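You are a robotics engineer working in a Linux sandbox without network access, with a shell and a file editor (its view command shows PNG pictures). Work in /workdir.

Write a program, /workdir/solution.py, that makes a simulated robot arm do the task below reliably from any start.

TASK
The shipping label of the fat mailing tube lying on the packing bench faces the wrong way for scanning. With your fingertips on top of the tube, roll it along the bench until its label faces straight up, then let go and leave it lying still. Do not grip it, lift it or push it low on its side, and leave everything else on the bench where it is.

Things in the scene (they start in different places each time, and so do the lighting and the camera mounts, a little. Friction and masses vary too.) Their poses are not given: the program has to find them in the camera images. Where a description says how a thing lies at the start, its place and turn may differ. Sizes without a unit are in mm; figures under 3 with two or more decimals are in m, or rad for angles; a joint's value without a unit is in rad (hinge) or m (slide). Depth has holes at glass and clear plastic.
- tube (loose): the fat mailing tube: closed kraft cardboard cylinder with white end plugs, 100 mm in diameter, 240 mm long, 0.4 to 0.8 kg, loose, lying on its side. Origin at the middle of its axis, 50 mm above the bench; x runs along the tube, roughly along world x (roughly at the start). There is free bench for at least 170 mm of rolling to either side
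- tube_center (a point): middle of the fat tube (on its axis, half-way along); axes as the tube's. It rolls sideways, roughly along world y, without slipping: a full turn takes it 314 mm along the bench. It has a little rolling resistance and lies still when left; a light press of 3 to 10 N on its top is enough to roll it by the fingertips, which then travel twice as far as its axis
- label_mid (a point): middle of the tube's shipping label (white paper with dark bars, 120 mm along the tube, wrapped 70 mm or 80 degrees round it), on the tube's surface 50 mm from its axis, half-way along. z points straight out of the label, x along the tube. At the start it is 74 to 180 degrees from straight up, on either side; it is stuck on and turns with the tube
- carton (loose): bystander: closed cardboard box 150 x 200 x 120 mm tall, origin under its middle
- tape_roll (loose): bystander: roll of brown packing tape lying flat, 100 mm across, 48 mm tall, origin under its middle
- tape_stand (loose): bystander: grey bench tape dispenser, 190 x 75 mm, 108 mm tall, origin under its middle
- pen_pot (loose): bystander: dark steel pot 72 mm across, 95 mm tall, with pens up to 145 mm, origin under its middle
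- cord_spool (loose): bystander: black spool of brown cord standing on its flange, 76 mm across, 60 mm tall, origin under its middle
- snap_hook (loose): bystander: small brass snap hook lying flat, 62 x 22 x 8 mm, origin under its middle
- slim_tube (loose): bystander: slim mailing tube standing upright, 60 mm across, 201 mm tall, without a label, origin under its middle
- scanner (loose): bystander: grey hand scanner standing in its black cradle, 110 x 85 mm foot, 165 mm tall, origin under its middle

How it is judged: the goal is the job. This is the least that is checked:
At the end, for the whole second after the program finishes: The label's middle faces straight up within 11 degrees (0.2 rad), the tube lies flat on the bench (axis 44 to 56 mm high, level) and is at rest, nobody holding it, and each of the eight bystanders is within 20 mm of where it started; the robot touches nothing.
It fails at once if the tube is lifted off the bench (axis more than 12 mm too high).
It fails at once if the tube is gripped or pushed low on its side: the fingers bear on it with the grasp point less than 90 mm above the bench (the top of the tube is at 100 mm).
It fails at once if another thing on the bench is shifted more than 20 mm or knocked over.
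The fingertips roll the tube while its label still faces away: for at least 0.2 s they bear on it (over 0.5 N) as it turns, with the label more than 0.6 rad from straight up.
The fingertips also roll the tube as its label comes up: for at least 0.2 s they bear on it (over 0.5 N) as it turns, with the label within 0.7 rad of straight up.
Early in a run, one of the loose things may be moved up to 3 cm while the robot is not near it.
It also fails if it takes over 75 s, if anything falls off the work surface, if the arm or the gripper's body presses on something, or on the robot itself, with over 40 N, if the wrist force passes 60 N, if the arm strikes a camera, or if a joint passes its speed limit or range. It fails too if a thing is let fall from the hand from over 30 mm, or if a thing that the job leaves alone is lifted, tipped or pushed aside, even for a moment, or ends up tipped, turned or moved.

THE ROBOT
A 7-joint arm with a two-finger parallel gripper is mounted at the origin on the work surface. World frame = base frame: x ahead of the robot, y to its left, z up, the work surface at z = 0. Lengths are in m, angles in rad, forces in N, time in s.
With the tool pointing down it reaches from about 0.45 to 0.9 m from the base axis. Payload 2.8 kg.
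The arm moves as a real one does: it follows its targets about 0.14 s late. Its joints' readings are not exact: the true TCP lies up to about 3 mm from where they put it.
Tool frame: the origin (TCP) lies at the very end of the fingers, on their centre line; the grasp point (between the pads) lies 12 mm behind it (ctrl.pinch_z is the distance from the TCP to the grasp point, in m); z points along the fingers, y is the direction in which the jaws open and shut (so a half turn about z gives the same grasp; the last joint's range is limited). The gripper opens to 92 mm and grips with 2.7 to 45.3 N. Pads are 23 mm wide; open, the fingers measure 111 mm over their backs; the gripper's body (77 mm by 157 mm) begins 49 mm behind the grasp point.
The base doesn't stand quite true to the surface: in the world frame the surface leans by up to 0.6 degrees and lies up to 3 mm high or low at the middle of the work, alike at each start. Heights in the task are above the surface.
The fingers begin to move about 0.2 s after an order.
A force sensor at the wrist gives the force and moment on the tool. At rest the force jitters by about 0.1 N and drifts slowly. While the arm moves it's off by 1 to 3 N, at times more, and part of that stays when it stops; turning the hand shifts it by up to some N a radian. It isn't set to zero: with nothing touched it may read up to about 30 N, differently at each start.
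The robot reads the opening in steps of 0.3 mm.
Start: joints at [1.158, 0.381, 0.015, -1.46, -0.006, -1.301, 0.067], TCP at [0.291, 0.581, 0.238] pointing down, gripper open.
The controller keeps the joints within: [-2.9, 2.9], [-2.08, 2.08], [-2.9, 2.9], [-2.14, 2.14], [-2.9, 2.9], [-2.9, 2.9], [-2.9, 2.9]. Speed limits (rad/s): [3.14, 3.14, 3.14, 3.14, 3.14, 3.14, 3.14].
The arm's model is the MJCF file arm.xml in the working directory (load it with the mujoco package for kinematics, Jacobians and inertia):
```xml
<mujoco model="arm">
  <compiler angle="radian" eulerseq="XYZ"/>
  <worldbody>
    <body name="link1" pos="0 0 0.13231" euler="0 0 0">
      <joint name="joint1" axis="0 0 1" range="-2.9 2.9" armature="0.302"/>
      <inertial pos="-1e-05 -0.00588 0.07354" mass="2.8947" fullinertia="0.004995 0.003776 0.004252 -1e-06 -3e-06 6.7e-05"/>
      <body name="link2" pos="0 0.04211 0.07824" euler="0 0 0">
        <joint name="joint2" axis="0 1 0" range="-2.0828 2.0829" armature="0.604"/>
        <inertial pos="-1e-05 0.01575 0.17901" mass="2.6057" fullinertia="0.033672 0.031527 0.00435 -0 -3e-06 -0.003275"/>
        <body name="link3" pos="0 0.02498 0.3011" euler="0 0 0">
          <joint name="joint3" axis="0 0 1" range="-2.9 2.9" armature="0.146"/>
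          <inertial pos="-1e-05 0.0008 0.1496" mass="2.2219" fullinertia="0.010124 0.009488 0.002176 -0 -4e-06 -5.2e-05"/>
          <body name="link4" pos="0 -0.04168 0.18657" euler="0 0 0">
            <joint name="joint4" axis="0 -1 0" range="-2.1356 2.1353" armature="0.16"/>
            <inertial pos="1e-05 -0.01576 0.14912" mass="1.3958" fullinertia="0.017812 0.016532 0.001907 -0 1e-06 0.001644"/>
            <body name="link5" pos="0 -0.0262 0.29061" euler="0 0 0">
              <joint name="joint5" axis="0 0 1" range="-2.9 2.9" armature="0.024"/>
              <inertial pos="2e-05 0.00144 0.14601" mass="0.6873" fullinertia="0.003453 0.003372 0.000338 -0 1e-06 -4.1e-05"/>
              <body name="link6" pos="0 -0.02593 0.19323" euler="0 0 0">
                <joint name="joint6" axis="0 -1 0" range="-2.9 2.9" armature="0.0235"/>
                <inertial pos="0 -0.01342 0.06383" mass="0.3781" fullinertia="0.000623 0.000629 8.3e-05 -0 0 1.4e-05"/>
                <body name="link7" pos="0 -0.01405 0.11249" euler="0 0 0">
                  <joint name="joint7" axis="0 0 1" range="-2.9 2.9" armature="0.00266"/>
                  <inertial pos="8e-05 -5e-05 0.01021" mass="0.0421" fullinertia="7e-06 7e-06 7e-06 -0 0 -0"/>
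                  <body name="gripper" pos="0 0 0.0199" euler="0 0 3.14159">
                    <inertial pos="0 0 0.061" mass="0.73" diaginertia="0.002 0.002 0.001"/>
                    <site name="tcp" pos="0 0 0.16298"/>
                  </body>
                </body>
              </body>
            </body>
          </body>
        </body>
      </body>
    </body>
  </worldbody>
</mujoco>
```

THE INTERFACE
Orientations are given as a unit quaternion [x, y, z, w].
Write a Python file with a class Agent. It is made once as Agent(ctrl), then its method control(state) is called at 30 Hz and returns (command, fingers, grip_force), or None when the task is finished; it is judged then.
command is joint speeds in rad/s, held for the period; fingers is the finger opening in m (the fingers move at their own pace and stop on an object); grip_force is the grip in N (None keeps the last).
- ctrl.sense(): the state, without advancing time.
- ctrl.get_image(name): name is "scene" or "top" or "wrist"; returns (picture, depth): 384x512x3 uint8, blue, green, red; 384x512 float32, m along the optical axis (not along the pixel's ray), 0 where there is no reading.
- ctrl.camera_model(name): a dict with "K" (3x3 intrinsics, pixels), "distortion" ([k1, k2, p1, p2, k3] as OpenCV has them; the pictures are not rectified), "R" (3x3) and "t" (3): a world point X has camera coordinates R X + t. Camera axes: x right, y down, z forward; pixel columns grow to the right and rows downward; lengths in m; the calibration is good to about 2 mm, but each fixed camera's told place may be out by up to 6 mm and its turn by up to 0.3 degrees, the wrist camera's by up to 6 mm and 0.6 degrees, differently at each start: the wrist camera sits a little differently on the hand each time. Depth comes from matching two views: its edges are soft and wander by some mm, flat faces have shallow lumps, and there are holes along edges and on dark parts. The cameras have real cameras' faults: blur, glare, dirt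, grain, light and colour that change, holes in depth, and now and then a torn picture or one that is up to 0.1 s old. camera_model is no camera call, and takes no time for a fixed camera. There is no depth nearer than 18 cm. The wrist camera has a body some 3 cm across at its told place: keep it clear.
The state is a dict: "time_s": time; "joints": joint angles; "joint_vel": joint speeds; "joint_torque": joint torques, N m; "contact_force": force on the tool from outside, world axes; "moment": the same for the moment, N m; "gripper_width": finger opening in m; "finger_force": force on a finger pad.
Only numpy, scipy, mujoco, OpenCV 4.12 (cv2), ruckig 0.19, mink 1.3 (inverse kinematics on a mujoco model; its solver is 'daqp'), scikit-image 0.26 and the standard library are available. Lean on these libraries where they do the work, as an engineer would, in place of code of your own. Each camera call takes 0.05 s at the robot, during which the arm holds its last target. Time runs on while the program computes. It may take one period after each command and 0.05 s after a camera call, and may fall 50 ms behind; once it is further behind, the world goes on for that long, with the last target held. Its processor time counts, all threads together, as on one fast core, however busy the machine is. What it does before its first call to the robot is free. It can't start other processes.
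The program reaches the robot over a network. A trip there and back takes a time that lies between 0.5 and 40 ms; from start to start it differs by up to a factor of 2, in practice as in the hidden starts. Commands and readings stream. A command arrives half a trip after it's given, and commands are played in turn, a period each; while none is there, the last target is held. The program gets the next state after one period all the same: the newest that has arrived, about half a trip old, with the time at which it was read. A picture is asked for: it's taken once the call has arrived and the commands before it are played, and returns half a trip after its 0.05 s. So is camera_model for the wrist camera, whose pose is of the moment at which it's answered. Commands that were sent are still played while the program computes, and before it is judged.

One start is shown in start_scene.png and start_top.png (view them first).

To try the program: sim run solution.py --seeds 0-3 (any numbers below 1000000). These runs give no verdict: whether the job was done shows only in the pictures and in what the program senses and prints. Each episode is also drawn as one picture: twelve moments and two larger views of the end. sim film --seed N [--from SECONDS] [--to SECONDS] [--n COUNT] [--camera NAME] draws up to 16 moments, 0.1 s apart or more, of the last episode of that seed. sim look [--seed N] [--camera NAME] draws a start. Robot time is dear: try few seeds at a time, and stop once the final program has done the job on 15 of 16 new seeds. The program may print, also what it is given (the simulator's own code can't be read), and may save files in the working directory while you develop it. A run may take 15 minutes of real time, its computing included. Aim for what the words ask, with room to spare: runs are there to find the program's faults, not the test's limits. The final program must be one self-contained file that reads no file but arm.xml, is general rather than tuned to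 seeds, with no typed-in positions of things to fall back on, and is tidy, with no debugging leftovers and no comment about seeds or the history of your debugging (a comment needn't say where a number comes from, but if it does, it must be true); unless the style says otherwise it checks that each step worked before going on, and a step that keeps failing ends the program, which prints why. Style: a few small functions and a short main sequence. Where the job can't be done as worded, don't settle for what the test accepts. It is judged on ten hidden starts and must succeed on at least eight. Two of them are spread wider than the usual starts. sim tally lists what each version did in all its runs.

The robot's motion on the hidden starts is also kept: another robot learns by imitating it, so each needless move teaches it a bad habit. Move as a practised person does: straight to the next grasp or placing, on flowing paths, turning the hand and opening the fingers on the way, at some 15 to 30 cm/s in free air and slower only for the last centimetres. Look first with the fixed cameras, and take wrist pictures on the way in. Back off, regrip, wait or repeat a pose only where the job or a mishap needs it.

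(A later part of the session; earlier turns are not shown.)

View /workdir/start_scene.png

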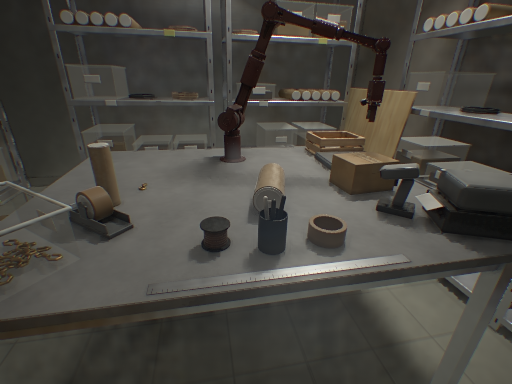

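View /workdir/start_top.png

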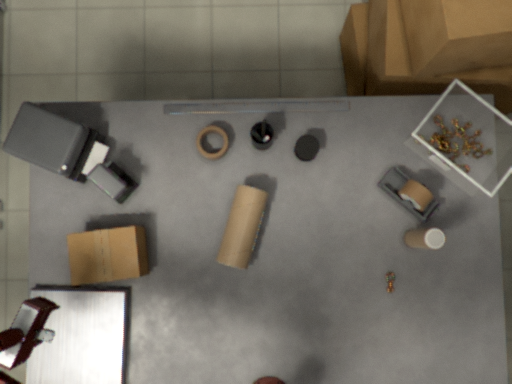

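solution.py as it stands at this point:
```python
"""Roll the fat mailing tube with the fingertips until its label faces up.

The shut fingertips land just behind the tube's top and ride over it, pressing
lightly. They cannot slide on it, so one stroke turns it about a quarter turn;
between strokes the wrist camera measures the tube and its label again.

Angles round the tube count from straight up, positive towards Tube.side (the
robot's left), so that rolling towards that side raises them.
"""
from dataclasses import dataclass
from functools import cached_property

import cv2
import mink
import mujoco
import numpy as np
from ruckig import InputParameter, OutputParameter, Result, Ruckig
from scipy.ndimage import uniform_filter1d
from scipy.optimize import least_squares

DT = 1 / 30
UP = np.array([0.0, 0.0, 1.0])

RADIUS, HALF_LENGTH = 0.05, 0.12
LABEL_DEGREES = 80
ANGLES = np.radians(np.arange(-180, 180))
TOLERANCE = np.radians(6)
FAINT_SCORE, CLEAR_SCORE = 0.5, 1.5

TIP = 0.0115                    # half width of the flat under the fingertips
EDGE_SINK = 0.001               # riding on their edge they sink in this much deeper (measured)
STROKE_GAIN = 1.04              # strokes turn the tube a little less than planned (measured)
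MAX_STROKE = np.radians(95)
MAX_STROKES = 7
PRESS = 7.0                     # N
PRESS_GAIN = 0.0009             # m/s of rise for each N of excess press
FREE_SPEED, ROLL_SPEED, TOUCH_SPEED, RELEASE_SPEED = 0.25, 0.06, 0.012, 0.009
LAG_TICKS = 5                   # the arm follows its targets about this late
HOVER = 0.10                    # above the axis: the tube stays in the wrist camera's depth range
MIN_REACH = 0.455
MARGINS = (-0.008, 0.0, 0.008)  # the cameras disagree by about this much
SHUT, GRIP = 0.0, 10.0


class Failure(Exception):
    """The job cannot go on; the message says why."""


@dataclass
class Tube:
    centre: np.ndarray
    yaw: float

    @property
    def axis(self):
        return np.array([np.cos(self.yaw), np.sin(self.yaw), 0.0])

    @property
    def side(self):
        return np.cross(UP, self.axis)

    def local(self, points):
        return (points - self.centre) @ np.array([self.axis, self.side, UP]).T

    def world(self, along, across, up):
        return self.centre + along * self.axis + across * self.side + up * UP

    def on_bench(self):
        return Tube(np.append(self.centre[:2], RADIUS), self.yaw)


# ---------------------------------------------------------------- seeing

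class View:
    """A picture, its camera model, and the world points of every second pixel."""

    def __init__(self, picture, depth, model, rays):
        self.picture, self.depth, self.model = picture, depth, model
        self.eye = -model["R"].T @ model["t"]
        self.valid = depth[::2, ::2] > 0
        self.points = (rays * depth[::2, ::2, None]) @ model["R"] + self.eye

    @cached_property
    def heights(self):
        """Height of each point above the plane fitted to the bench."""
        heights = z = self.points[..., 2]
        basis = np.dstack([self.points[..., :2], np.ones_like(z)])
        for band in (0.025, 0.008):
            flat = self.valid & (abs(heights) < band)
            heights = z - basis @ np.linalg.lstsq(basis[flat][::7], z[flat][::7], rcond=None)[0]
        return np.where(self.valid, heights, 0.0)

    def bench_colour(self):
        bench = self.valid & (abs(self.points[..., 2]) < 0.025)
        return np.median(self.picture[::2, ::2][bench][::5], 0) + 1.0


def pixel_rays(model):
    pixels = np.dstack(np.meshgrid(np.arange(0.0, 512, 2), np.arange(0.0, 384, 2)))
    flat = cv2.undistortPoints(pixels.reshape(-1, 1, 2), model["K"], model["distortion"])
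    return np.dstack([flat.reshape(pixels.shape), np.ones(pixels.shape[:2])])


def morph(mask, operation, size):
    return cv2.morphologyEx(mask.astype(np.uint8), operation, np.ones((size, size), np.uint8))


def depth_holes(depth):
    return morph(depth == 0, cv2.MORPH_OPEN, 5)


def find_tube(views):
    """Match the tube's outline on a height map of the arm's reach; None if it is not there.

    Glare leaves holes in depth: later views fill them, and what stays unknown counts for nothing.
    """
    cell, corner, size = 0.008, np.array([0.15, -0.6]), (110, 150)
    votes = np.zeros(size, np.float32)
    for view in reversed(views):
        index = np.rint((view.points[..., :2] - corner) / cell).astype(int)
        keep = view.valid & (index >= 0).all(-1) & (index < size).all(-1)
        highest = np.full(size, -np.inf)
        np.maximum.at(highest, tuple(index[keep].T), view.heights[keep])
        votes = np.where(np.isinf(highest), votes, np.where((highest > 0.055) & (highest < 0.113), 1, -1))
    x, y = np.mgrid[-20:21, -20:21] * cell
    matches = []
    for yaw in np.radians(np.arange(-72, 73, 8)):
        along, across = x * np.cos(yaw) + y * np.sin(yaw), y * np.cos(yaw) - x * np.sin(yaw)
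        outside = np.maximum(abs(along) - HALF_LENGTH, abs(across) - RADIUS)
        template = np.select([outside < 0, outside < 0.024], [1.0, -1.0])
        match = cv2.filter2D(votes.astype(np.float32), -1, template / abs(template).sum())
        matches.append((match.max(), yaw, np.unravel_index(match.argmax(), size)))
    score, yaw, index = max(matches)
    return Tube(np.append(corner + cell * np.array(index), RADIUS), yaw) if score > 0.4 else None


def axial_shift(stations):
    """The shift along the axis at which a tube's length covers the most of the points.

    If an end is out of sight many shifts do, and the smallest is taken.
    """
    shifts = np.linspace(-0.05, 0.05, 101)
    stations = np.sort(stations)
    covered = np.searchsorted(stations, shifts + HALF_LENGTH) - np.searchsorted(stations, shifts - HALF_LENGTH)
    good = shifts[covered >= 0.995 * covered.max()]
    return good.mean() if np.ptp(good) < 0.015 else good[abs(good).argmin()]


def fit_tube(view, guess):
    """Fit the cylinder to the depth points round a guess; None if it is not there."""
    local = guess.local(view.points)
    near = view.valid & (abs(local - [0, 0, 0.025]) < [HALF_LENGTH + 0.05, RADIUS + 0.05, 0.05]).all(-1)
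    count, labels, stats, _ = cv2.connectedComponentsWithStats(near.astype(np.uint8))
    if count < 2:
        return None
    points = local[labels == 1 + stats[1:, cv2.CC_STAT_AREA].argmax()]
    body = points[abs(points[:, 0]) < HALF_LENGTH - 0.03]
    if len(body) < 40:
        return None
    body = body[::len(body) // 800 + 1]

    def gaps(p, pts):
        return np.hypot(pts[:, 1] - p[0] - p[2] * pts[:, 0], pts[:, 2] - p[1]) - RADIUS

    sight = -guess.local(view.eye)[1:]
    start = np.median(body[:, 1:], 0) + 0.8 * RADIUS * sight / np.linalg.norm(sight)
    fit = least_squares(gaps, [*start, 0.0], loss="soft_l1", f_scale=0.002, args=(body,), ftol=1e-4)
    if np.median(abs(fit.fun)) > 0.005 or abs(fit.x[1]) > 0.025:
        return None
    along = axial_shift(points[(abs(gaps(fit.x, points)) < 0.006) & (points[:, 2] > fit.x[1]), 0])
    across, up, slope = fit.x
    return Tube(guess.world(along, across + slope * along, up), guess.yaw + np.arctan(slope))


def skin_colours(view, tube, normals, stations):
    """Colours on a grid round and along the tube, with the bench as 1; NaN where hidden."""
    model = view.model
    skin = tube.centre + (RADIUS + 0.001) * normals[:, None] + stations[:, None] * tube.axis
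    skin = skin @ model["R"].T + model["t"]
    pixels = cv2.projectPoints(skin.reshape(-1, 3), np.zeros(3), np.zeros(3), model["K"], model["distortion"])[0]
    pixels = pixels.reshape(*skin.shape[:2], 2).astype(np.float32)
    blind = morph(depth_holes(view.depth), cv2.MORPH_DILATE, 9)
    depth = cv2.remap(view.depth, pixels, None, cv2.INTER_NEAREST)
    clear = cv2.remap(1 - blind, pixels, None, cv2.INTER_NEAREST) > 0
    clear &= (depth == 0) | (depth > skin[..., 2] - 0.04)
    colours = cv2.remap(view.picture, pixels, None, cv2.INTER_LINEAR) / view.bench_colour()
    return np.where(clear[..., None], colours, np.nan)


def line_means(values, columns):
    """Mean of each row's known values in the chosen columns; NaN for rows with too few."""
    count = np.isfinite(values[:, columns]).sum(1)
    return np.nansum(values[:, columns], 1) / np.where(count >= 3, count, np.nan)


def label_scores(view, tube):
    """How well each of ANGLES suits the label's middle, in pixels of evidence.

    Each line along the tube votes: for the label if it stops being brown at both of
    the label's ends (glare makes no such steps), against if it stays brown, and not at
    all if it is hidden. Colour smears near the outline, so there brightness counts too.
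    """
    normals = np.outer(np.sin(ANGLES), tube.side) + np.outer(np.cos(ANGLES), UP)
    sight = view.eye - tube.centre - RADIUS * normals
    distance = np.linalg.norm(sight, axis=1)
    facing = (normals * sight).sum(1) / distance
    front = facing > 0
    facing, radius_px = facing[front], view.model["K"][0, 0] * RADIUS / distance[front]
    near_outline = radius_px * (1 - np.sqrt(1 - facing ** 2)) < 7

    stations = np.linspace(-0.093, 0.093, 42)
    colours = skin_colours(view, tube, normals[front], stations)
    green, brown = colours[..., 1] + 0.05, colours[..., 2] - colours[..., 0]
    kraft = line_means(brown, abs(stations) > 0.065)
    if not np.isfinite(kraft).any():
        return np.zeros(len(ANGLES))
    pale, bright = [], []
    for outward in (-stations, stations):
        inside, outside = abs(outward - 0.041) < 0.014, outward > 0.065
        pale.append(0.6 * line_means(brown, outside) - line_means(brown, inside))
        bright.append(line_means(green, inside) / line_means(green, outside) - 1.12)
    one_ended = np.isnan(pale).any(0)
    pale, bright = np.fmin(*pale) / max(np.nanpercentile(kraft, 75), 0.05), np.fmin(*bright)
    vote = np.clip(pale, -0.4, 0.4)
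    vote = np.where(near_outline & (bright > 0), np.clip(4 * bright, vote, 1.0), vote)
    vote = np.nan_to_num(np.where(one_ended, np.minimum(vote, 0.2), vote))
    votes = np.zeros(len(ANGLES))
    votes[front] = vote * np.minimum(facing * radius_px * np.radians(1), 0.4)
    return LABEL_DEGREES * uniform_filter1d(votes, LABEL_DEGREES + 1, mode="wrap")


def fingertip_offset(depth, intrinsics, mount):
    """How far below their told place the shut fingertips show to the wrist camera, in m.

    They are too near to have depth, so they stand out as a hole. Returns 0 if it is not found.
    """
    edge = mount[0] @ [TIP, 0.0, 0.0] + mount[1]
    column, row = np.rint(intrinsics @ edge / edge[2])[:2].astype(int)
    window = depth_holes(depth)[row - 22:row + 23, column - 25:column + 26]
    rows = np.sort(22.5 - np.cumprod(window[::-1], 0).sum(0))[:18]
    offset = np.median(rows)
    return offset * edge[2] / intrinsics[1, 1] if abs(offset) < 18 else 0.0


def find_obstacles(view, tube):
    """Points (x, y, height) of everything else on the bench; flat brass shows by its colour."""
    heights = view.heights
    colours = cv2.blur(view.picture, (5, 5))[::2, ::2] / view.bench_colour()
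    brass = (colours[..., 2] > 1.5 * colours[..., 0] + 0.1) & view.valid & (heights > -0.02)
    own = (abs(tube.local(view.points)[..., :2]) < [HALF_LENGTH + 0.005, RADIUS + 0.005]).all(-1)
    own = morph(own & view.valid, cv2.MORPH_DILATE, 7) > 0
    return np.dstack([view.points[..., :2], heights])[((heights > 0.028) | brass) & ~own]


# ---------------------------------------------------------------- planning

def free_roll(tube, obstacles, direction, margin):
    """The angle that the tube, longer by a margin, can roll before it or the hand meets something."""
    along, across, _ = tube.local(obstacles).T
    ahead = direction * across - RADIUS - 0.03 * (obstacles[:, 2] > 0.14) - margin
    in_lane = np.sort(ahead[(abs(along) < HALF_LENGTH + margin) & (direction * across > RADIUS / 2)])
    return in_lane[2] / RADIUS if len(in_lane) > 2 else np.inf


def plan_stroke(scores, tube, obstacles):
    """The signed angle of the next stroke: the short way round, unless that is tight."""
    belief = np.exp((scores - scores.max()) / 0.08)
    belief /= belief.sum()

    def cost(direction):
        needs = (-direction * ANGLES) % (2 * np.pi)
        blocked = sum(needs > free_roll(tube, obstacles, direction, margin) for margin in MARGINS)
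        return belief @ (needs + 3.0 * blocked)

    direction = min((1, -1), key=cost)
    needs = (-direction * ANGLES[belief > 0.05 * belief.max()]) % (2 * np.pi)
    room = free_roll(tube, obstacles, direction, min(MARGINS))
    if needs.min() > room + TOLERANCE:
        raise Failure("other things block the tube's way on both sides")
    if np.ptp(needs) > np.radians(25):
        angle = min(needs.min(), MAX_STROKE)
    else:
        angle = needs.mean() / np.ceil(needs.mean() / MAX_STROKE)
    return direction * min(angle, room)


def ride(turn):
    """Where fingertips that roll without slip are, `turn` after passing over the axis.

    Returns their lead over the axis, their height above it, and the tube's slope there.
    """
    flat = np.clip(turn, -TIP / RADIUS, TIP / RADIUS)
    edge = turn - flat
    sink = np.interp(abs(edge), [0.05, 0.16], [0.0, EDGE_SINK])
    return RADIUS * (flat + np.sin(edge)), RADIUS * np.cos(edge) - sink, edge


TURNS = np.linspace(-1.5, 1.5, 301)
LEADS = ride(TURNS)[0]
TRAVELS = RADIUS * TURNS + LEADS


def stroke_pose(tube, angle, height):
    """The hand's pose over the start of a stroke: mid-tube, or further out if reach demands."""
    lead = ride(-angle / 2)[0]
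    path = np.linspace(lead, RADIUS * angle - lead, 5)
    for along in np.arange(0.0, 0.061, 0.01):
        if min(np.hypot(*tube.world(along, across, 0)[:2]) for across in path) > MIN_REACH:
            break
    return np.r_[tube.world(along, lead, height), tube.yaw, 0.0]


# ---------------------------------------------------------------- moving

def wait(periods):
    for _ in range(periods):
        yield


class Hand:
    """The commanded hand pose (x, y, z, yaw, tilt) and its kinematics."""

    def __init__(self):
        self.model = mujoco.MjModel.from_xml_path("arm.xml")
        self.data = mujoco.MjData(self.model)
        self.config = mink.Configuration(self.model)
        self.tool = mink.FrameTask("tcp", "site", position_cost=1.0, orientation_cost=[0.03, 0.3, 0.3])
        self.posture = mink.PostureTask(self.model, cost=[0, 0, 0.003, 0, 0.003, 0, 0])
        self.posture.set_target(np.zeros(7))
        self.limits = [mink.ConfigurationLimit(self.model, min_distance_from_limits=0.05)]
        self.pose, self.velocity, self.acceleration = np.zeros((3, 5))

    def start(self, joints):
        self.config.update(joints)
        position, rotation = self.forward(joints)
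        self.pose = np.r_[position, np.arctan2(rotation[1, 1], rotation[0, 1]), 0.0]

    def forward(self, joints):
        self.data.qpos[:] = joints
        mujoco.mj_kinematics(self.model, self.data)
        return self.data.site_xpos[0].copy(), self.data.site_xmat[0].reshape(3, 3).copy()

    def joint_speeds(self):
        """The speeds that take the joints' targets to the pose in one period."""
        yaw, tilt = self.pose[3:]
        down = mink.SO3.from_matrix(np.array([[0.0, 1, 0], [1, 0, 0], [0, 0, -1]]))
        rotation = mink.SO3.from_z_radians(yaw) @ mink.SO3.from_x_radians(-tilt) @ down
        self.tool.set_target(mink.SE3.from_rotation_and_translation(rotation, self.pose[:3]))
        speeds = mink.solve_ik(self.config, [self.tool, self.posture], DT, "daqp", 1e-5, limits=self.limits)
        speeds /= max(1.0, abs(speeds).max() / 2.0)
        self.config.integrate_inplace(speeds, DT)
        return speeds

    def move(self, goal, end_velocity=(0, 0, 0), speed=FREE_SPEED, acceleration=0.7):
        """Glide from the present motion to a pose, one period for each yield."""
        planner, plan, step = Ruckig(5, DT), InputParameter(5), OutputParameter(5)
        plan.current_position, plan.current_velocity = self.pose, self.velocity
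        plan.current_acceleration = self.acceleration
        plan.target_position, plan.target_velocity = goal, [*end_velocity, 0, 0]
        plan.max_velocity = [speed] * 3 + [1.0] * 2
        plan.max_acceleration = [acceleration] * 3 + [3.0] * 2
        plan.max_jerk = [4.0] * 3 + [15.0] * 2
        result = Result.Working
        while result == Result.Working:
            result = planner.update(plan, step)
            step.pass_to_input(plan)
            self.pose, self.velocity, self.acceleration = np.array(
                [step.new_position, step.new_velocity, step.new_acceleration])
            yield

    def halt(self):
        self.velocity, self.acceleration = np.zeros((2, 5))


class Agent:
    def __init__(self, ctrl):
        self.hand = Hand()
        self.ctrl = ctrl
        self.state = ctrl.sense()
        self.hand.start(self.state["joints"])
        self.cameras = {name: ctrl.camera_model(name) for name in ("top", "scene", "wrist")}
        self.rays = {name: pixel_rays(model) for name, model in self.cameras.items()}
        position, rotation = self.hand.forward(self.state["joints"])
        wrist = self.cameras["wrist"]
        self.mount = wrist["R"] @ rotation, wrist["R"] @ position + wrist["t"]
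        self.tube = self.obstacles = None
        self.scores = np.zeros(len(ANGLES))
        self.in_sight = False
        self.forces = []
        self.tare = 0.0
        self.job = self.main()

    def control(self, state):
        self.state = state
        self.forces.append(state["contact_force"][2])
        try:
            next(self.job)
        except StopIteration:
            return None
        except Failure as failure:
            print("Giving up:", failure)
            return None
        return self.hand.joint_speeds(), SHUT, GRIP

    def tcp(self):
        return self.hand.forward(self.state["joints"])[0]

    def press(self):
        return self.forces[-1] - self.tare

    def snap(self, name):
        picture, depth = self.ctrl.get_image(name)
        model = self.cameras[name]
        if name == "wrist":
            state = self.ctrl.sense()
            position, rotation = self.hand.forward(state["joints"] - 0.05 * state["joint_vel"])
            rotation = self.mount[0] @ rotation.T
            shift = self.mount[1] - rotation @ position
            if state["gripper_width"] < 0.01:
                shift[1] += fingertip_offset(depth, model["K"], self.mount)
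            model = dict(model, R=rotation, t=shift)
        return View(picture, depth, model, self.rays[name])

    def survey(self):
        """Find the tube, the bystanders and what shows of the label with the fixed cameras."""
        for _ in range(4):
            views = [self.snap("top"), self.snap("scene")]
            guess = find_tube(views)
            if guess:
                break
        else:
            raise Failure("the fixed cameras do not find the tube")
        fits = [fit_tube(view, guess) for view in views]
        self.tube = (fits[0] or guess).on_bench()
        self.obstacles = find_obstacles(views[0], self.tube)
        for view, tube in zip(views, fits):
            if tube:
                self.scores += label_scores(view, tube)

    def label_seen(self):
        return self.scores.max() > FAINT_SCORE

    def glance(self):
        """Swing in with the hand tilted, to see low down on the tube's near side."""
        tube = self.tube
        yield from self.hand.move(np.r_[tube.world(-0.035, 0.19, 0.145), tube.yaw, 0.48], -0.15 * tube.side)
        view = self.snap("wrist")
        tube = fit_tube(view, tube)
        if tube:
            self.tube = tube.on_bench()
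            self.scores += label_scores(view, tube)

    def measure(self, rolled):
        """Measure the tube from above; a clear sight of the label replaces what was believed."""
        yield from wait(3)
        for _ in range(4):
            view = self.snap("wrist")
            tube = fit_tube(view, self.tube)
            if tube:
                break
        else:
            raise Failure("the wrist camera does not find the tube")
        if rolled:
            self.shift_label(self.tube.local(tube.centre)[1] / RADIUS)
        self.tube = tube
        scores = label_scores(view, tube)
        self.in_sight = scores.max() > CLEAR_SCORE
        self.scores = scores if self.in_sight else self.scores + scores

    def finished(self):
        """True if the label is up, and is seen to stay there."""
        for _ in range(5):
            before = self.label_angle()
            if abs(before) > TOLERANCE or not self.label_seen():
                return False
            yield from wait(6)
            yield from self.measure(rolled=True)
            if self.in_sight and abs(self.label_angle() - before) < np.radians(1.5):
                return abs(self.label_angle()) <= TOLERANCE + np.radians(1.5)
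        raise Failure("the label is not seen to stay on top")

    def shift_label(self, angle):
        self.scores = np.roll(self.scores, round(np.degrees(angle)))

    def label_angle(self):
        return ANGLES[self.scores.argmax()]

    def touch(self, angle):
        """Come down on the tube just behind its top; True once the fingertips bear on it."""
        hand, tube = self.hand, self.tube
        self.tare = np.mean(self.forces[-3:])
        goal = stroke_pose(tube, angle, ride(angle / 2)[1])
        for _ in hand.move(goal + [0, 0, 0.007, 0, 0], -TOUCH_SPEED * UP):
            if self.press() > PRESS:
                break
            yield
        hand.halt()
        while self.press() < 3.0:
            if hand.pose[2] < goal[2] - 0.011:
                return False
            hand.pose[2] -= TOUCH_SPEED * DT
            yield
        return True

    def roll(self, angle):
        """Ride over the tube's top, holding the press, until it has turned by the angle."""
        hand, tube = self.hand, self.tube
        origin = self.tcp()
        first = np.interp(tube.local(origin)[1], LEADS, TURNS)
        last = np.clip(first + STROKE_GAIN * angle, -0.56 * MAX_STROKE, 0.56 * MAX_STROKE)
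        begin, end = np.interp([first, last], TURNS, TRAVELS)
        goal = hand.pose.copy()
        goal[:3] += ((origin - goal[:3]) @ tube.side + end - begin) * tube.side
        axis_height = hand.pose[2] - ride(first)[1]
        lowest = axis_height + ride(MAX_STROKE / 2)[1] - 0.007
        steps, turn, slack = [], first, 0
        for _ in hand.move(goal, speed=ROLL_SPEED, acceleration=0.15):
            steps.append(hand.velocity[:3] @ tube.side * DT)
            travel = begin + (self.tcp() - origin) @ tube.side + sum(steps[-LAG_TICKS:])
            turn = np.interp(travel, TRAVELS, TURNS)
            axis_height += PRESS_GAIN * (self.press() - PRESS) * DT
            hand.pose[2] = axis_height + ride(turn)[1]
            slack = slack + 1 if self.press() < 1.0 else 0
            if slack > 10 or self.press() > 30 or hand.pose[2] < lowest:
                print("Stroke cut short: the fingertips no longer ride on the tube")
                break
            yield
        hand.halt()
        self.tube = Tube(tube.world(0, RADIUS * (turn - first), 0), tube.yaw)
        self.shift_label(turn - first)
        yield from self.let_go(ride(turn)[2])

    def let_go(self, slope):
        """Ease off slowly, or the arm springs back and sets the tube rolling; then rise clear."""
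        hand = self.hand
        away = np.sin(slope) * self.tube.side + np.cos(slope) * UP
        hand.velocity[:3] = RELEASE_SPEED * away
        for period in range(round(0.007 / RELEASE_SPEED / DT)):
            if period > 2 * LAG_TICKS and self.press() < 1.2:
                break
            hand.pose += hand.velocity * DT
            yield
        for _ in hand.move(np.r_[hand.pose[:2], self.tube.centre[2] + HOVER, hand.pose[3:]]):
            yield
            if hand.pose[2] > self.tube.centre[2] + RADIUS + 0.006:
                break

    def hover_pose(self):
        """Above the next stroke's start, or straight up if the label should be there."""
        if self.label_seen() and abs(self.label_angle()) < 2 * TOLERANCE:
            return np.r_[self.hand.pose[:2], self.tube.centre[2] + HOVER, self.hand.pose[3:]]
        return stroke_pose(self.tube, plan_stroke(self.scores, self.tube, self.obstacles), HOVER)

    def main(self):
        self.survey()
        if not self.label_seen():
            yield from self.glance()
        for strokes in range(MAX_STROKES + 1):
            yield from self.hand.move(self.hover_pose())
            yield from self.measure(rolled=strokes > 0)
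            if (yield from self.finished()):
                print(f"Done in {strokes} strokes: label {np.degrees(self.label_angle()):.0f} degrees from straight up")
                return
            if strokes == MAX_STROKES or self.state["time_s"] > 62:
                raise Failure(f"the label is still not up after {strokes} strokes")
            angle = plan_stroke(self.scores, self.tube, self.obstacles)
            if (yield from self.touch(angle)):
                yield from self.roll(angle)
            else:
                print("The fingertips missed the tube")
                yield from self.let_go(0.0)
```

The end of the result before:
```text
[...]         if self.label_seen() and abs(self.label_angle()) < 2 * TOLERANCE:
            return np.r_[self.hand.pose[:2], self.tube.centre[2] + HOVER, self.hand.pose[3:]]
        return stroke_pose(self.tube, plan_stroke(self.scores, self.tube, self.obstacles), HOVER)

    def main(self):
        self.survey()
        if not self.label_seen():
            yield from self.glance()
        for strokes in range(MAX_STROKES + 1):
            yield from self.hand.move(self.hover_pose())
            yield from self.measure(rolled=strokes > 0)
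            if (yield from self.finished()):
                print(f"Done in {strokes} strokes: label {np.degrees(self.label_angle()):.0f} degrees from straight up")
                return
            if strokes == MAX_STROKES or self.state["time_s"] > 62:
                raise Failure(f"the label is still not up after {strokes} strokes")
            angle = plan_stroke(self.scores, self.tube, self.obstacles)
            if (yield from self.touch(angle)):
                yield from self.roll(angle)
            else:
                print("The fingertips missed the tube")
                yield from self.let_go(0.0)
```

```bash
cd /workdir; python - <<'E'
s=open('solution.py').read()
def rep(a,b):
    global s
    assert s.count(a)==1,a
    s=s.replace(a,b)
rep("        self.tube = tube\n        scores = label_scores","        self.tube = tube.on_bench()\n        scores = label_scores")
rep("goal[2] - 0.011","goal[2] - 0.008")
rep("goal + [0, 0, 0.007, 0, 0]","goal + [0, 0, 0.008, 0, 0]")
rep('''lightly. They cannot slide on it, so one stroke turns it about a quarter turn;
between strokes the wrist camera measures the tube and its label again.''','''lightly. They go round with the tube, so to keep them on top a stroke is at most
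about a quarter turn. After each one the wrist camera measures tube and label.''')
rep("FAINT_SCORE, CLEAR_SCORE = 0.5, 1.5\n","FAINT_SCORE, CLEAR_SCORE = 0.5, 1.5     # of label_scores: a sliver, and a sure sight\n")
rep("MIN_REACH = 0.455\n","MIN_REACH = 0.455               # from the base axis, with the tool pointing down\n")
rep("# the cameras disagree by about this much","# round the tube's lane: the cameras disagree by about this much")
a=s.index('def label_scores');b=s.index('def fingertip_offset')
s=s[:a]+'''def label_votes(colours, near_outline):
    """A vote from each line along the tube on whether it crosses the label.

    For, if it stops being brown at the label's ends; against, if it stays brown; none if
    it is hidden. Colour smears near the outline, so there a step in brightness counts too.
    """
    green, brown = colours[..., 1] + 0.05, colours[..., 2] - colours[..., 0]
    kraft = line_means(brown, abs(STATIONS) > 0.065)
    if not np.isfinite(kraft).any():
        return np.zeros(len(colours))
    pale, bright = [], []
    for outward in (-STATIONS, STATIONS):
        inside, outside = abs(outward - 0.041) < 0.014, outward > 0.065
        pale.append(0.6 * line_means(brown, outside) - line_means(brown, inside))
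        bright.append(line_means(green, inside) / line_means(green, outside) - 1.12)
    one_ended = np.isnan(pale).any(0)
    pale, bright = np.fmin(*pale) / max(np.nanpercentile(kraft, 75), 0.05), np.fmin(*bright)
    votes = np.clip(pale, -0.4, 0.4)
    votes = np.where(near_outline & (bright > 0), np.clip(4 * bright, votes, 1.0), votes)
    return np.nan_to_num(np.where(one_ended, np.minimum(votes, 0.2), votes))


def label_scores(view, tube):
    """How well each of ANGLES suits the label's middle: the votes within the label's width.

    A line weighs as much as it is wide in the picture, up to a cap so that no view drowns the others.
    """
    normals = np.outer(np.sin(ANGLES), tube.side) + np.outer(np.cos(ANGLES), UP)
    sight = view.eye - tube.centre - RADIUS * normals
    distance = np.linalg.norm(sight, axis=1)
    facing = (normals * sight).sum(1) / distance
    front = facing > 0
    facing, radius_px = facing[front], view.model["K"][0, 0] * RADIUS / distance[front]
    near_outline = radius_px * (1 - np.sqrt(1 - facing ** 2)) < 7
    votes = np.zeros(len(ANGLES))
    votes[front] = label_votes(skin_colours(view, tube, normals[front]), near_outline)
    votes[front] *= np.minimum(facing * radius_px * np.radians(1), 0.4)
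    return LABEL_DEGREES * uniform_filter1d(votes, LABEL_DEGREES + 1, mode="wrap")


'''+s[b:]
rep("def skin_colours(view, tube, normals, stations)","def skin_colours(view, tube, normals)")
rep("+ stations[:, None] * tube.axis","+ STATIONS[:, None] * tube.axis")
rep("TOLERANCE = np.radians(6)\n","STATIONS = np.linspace(-0.093, 0.093, 42)   # where along the tube its colour is read\nTOLERANCE = np.radians(6)\n")
rep("HOVER = 0.10                    # above the axis: the tube stays in the wrist camera's depth range","HOVER = 0.15                    # high enough to have the tube in the wrist camera's depth range")
s=s.replace("self.tube.centre[2] + HOVER","HOVER")
rep("if hand.pose[2] > self.tube.centre[2] + RADIUS + 0.006:","if hand.pose[2] > 2 * RADIUS + 0.010:")
rep("self.obstacles), HOVER)","self.obstacles), HOVER - RADIUS)")
rep('''            if (yield from self.touch(angle)):
''','''            print(f"Rolling the tube by {np.degrees(angle):.0f} degrees")
            if (yield from self.touch(angle)):
''')
rep('''f"Done in {strokes} strokes: label {np.degrees(self.label_angle()):.0f} degrees from straight up"''','''f"Done: the label is {np.degrees(self.label_angle()):.0f} degrees from straight up"''')
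open('solution.py','w').write(s)
E
cat > fuzz.py <<'E'
from solution import *
r=np.random.default_rng(0);h=Hand();bad=0;worst=0;lim=0
q0=np.array([1.158,0.381,0.015,-1.46,-0.006,-1.301,0.067])
def run(g,ik,stop=None):
    global worst,lim
    for _ in g:
        if ik:
            v=h.joint_speeds();lim=max(lim,abs(v).max());worst=max(worst,np.linalg.norm(h.forward(h.config.q)[0]-h.pose[:3]))
        if stop and stop():break
for i in range(2500):
    ik=i<150;h.start(q0);h.halt();t=Tube(np.array([r.uniform(.38,.64),r.uniform(-.22,.22),.05]),r.uniform(-.8,.8)*(i%5>0));d=r.choice([-1,1]);w0=worst
    try:
        if i%2: run(h.move(np.r_[t.world(-.035,.19,.145),t.yaw,.48],-.15*t.side),ik)
        for k in range(2):
            a=d*r.uniform(.1,1.66);run(h.move(stroke_pose(t,a,.1)),ik)
            t=Tube(t.centre+np.r_[r.normal(0,.003,2),0],t.yaw+r.normal(0,.005))
            run(h.move(stroke_pose(t,a,ride(a/2)[1]+.008),-.012*UP),ik);h.halt()
            g=h.pose.copy();g[:3]+=t.side*2*np.interp(a/2,TURNS,TRAVELS);run(h.move(g,speed=.06,acceleration=.15),ik);h.halt()
            s=ride(a/2)[2];h.velocity[:3]=.009*(np.sin(s)*t.side+np.cos(s)*UP)
            run(h.move(np.r_[h.pose[:2],.15,h.pose[3:]]),ik,lambda:h.pose[2]>.11);t=Tube(t.world(0,.05*a,0),t.yaw)
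        run(h.move(np.r_[h.pose[:2],.15,h.pose[3:]]),ik)
    except Exception as e: bad+=1;print(i,repr(e)[:200])
    if worst>w0: print(i,t,worst,lim)
print(bad,worst,lim)
E
python fuzz.py
```

```text
0 Tube(centre=array([ 0.54345689, -0.21508815,  0.05      ]), yaw=0.004942034712382429) 0.00010943314652781998 0.7137599834741352
1 Tube(centre=array([ 0.62125585, -0.25496305,  0.05      ]), yaw=0.3661808936023482) 0.0002299863740723366 1.564595204908807
3 Tube(centre=array([0.39135009, 0.09517996, 0.05      ]), yaw=0.6291805397594137) 0.04497674711014709 2.0
63 Tube(centre=array([ 0.47002806, -0.10751282,  0.05      ]), yaw=0.4665248499125956) 0.04658833687714192 2.0
87 Tube(centre=array([ 0.37304178, -0.12100399,  0.05      ]), yaw=0.6699592287594169) 0.07029181446231578 2.0
111 Tube(centre=array([ 0.44181035, -0.17645359,  0.05      ]), yaw=0.7720331751019059) 0.08149097183738142 2.0
0 0.08149097183738142 2.0
```

```bash
cd /workdir; python - <<'E'
s=open('solution.py').read()
def rep(a,b):
    global s
    assert s.count(a)==1,a
    s=s.replace(a,b)
rep('''# ---------------------------------------------------------------- moving
''','''def glance_pose(tube, start):
    """A tilted pose that looks at the tube's near side, close to the straight way in and in reach."""
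    across, tilt = 0.19, 0.52
    ahead, aside, _ = tube.local(start)
    for along in np.arange(np.clip(ahead * across / max(aside, across), -0.11, 0.15), 0.2, 0.01):
        wrist = tube.world(along, across + WRIST_LENGTH * np.sin(tilt), 0)
        if np.hypot(*wrist[:2]) > MIN_REACH:
            break
    return np.r_[tube.world(along, across, 0.145), tube.yaw, tilt]


# ---------------------------------------------------------------- moving
''')
rep("MARGINS = (","WRIST_LENGTH = 0.295            # from joint 6 to the fingertips\nMARGINS = (")
rep('''        tube = self.tube
        yield from self.hand.move(np.r_[tube.world(-0.035, 0.19, 0.145), tube.yaw, 0.48], -0.15 * tube.side)
        view = self.snap("wrist")
        tube = fit_tube(view, tube)
''','''        pose = glance_pose(self.tube, self.hand.pose[:3])
        onward = (self.tube.centre - pose[:3]) * [1, 1, 0]
        yield from self.hand.move(pose, 0.15 * onward / np.linalg.norm(onward))
        view = self.snap("wrist")
        tube = fit_tube(view, self.tube)
''')
open('solution.py','w').write(s)
f=open('fuzz.py').read()
f=f.replace("run(h.move(np.r_[t.world(-.035,.19,.145),t.yaw,.48],-.15*t.side),ik)","p=glance_pose(t,h.pose[:3]);o=(t.centre-p[:3])*[1,1,0];run(h.move(p,.15*o/np.linalg.norm(o)),ik)").replace("ik=i<150","ik=i<400;worst=lim=0").replace("d=r.choice([-1,1]);","d=r.choice([-1,1]);t0=t;").replace("if worst>w0: print(i,t,worst,lim)","if worst>.002 or lim>1.6: print(i,t0,d,'%.4f %.2f'%(worst,lim))")
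open('fuzz.py','w').write(f)
E
python fuzz.py
```

```text
3 Tube(centre=array([ 0.46066289, -0.00623244,  0.05      ]), yaw=0.6231805349584005) 1 0.0003 1.61
18 Tube(centre=array([0.39635283, 0.09938758, 0.05      ]), yaw=-0.6595713811848212) -1 0.0007 1.85
21 Tube(centre=array([ 0.6175596 , -0.19128102,  0.05      ]), yaw=0.5359811263334409) -1 0.0002 1.64
53 Tube(centre=array([ 0.49163638, -0.15982239,  0.05      ]), yaw=0.26189398292636357) -1 0.0003 1.66
73 Tube(centre=array([ 0.57952034, -0.07627126,  0.05      ]), yaw=0.5705147055103648) -1 0.0003 1.74
79 Tube(centre=array([ 0.38005764, -0.00768345,  0.05      ]), yaw=0.17280106412870444) 1 0.0028 2.00
87 Tube(centre=array([ 0.42779707, -0.1873266 ,  0.05      ]), yaw=0.6667435862613444) 1 0.0096 2.00
89 Tube(centre=array([0.45978013, 0.0267551 , 0.05      ]), yaw=0.47259574586618247) -1 0.0003 1.65
95 Tube(centre=array([ 0.44341667, -0.19304837,  0.05      ]), yaw=0.0) -1 0.0003 1.74
101 Tube(centre=array([ 0.58919664, -0.07789217,  0.05      ]), yaw=0.6602074631420793) 1 0.0002 1.71
107 Tube(centre=array([ 0.47152675, -0.20212621,  0.05      ]), yaw=0.7727473129261582) -1 0.0094 2.00
109 Tube(centre=array([ 0.47443102, -0.13578123,  0.05      ]), yaw=0.315584425238272) 1 0.0003 1.62
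111 Tube(centre=array([ 0.38706896, -0.11436496,  0.05      ]), yaw=0.7595024905340668) -1 0.0196 2.00
116 Tube(centre=array([0.39442836, 0.02234034, 0.05      ]), yaw=-0.7556190506258074) -1 0.0005 1.76
124 Tube(centre=array([ 0.38315751, -0.13457433,  0.05      ]), yaw=0.7602324336746982) 1 0.0007 2.00
129 Tube(centre=array([ 0.48080329, -0.19887233,  0.05      ]), yaw=0.25014049093855295) 1 0.0003 1.62
131 Tube(centre=array([ 0.40432977, -0.13540589,  0.05      ]), yaw=0.7732633357730103) 1 0.0242 2.00
133 Tube(centre=array([0.42255768, 0.00840213, 0.05      ]), yaw=0.7331199678780607) -1 0.0031 2.00
153 Tube(centre=array([ 0.55570266, -0.21783226,  0.05      ]), yaw=0.4188046465695101) -1 0.0003 1.70
173 Tube(centre=array([ 0.46092427, -0.19028604,  0.05      ]), yaw=0.008433725265260983) -1 0.0003 1.67
177 Tube(centre=array([ 0.38926931, -0.01555573,  0.05      ]), yaw=0.2398451593893789) -1 0.0004 2.00
197 Tube(centre=array([ 0.56726461, -0.04049737,  0.05      ]), yaw=0.7208267157357837) -1 0.0003 1.73
221 Tube(centre=array([0.48986374, 0.02295148, 0.05      ]), yaw=0.42212118365813667) -1 0.0003 1.60
239 Tube(centre=array([ 0.42910489, -0.09632709,  0.05      ]), yaw=0.3695955795362451) -1 0.0021 2.00
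241 Tube(centre=array([ 0.40098839, -0.04017455,  0.05      ]), yaw=0.6653342404107672) 1 0.0034 2.00
249 Tube(centre=array([0.41068998, 0.0225449 , 0.05      ]), yaw=0.4543186357882236) 1 0.0012 2.00
259 Tube(centre=array([ 0.53500699, -0.12778656,  0.05      ]), yaw=0.37143508456416585) -1 0.0003 1.66
285 Tube(centre=array([ 0.46144792, -0.18089122,  0.05      ]), yaw=-0.0) -1 0.0003 1.70
287 Tube(centre=array([0.63336309, 0.21480252, 0.05      ]), yaw=-0.6969178206406709) 1 0.0087 2.00
301 Tube(centre=array([ 0.45963233, -0.06375676,  0.05      ]), yaw=0.5739703551419584) -1 0.0022 2.00
315 Tube(centre=array([ 0.39175068, -0.02992581,  0.05      ]), yaw=-0.0) 1 0.0003 1.78
323 Tube(centre=array([ 0.41189054, -0.00136917,  0.05      ]), yaw=0.30939716032354014) 1 0.0003 1.92
367 Tube(centre=array([0.40496953, 0.02258652, 0.05      ]), yaw=0.7893620636112926) -1 0.0031 2.00
0 0 0
```

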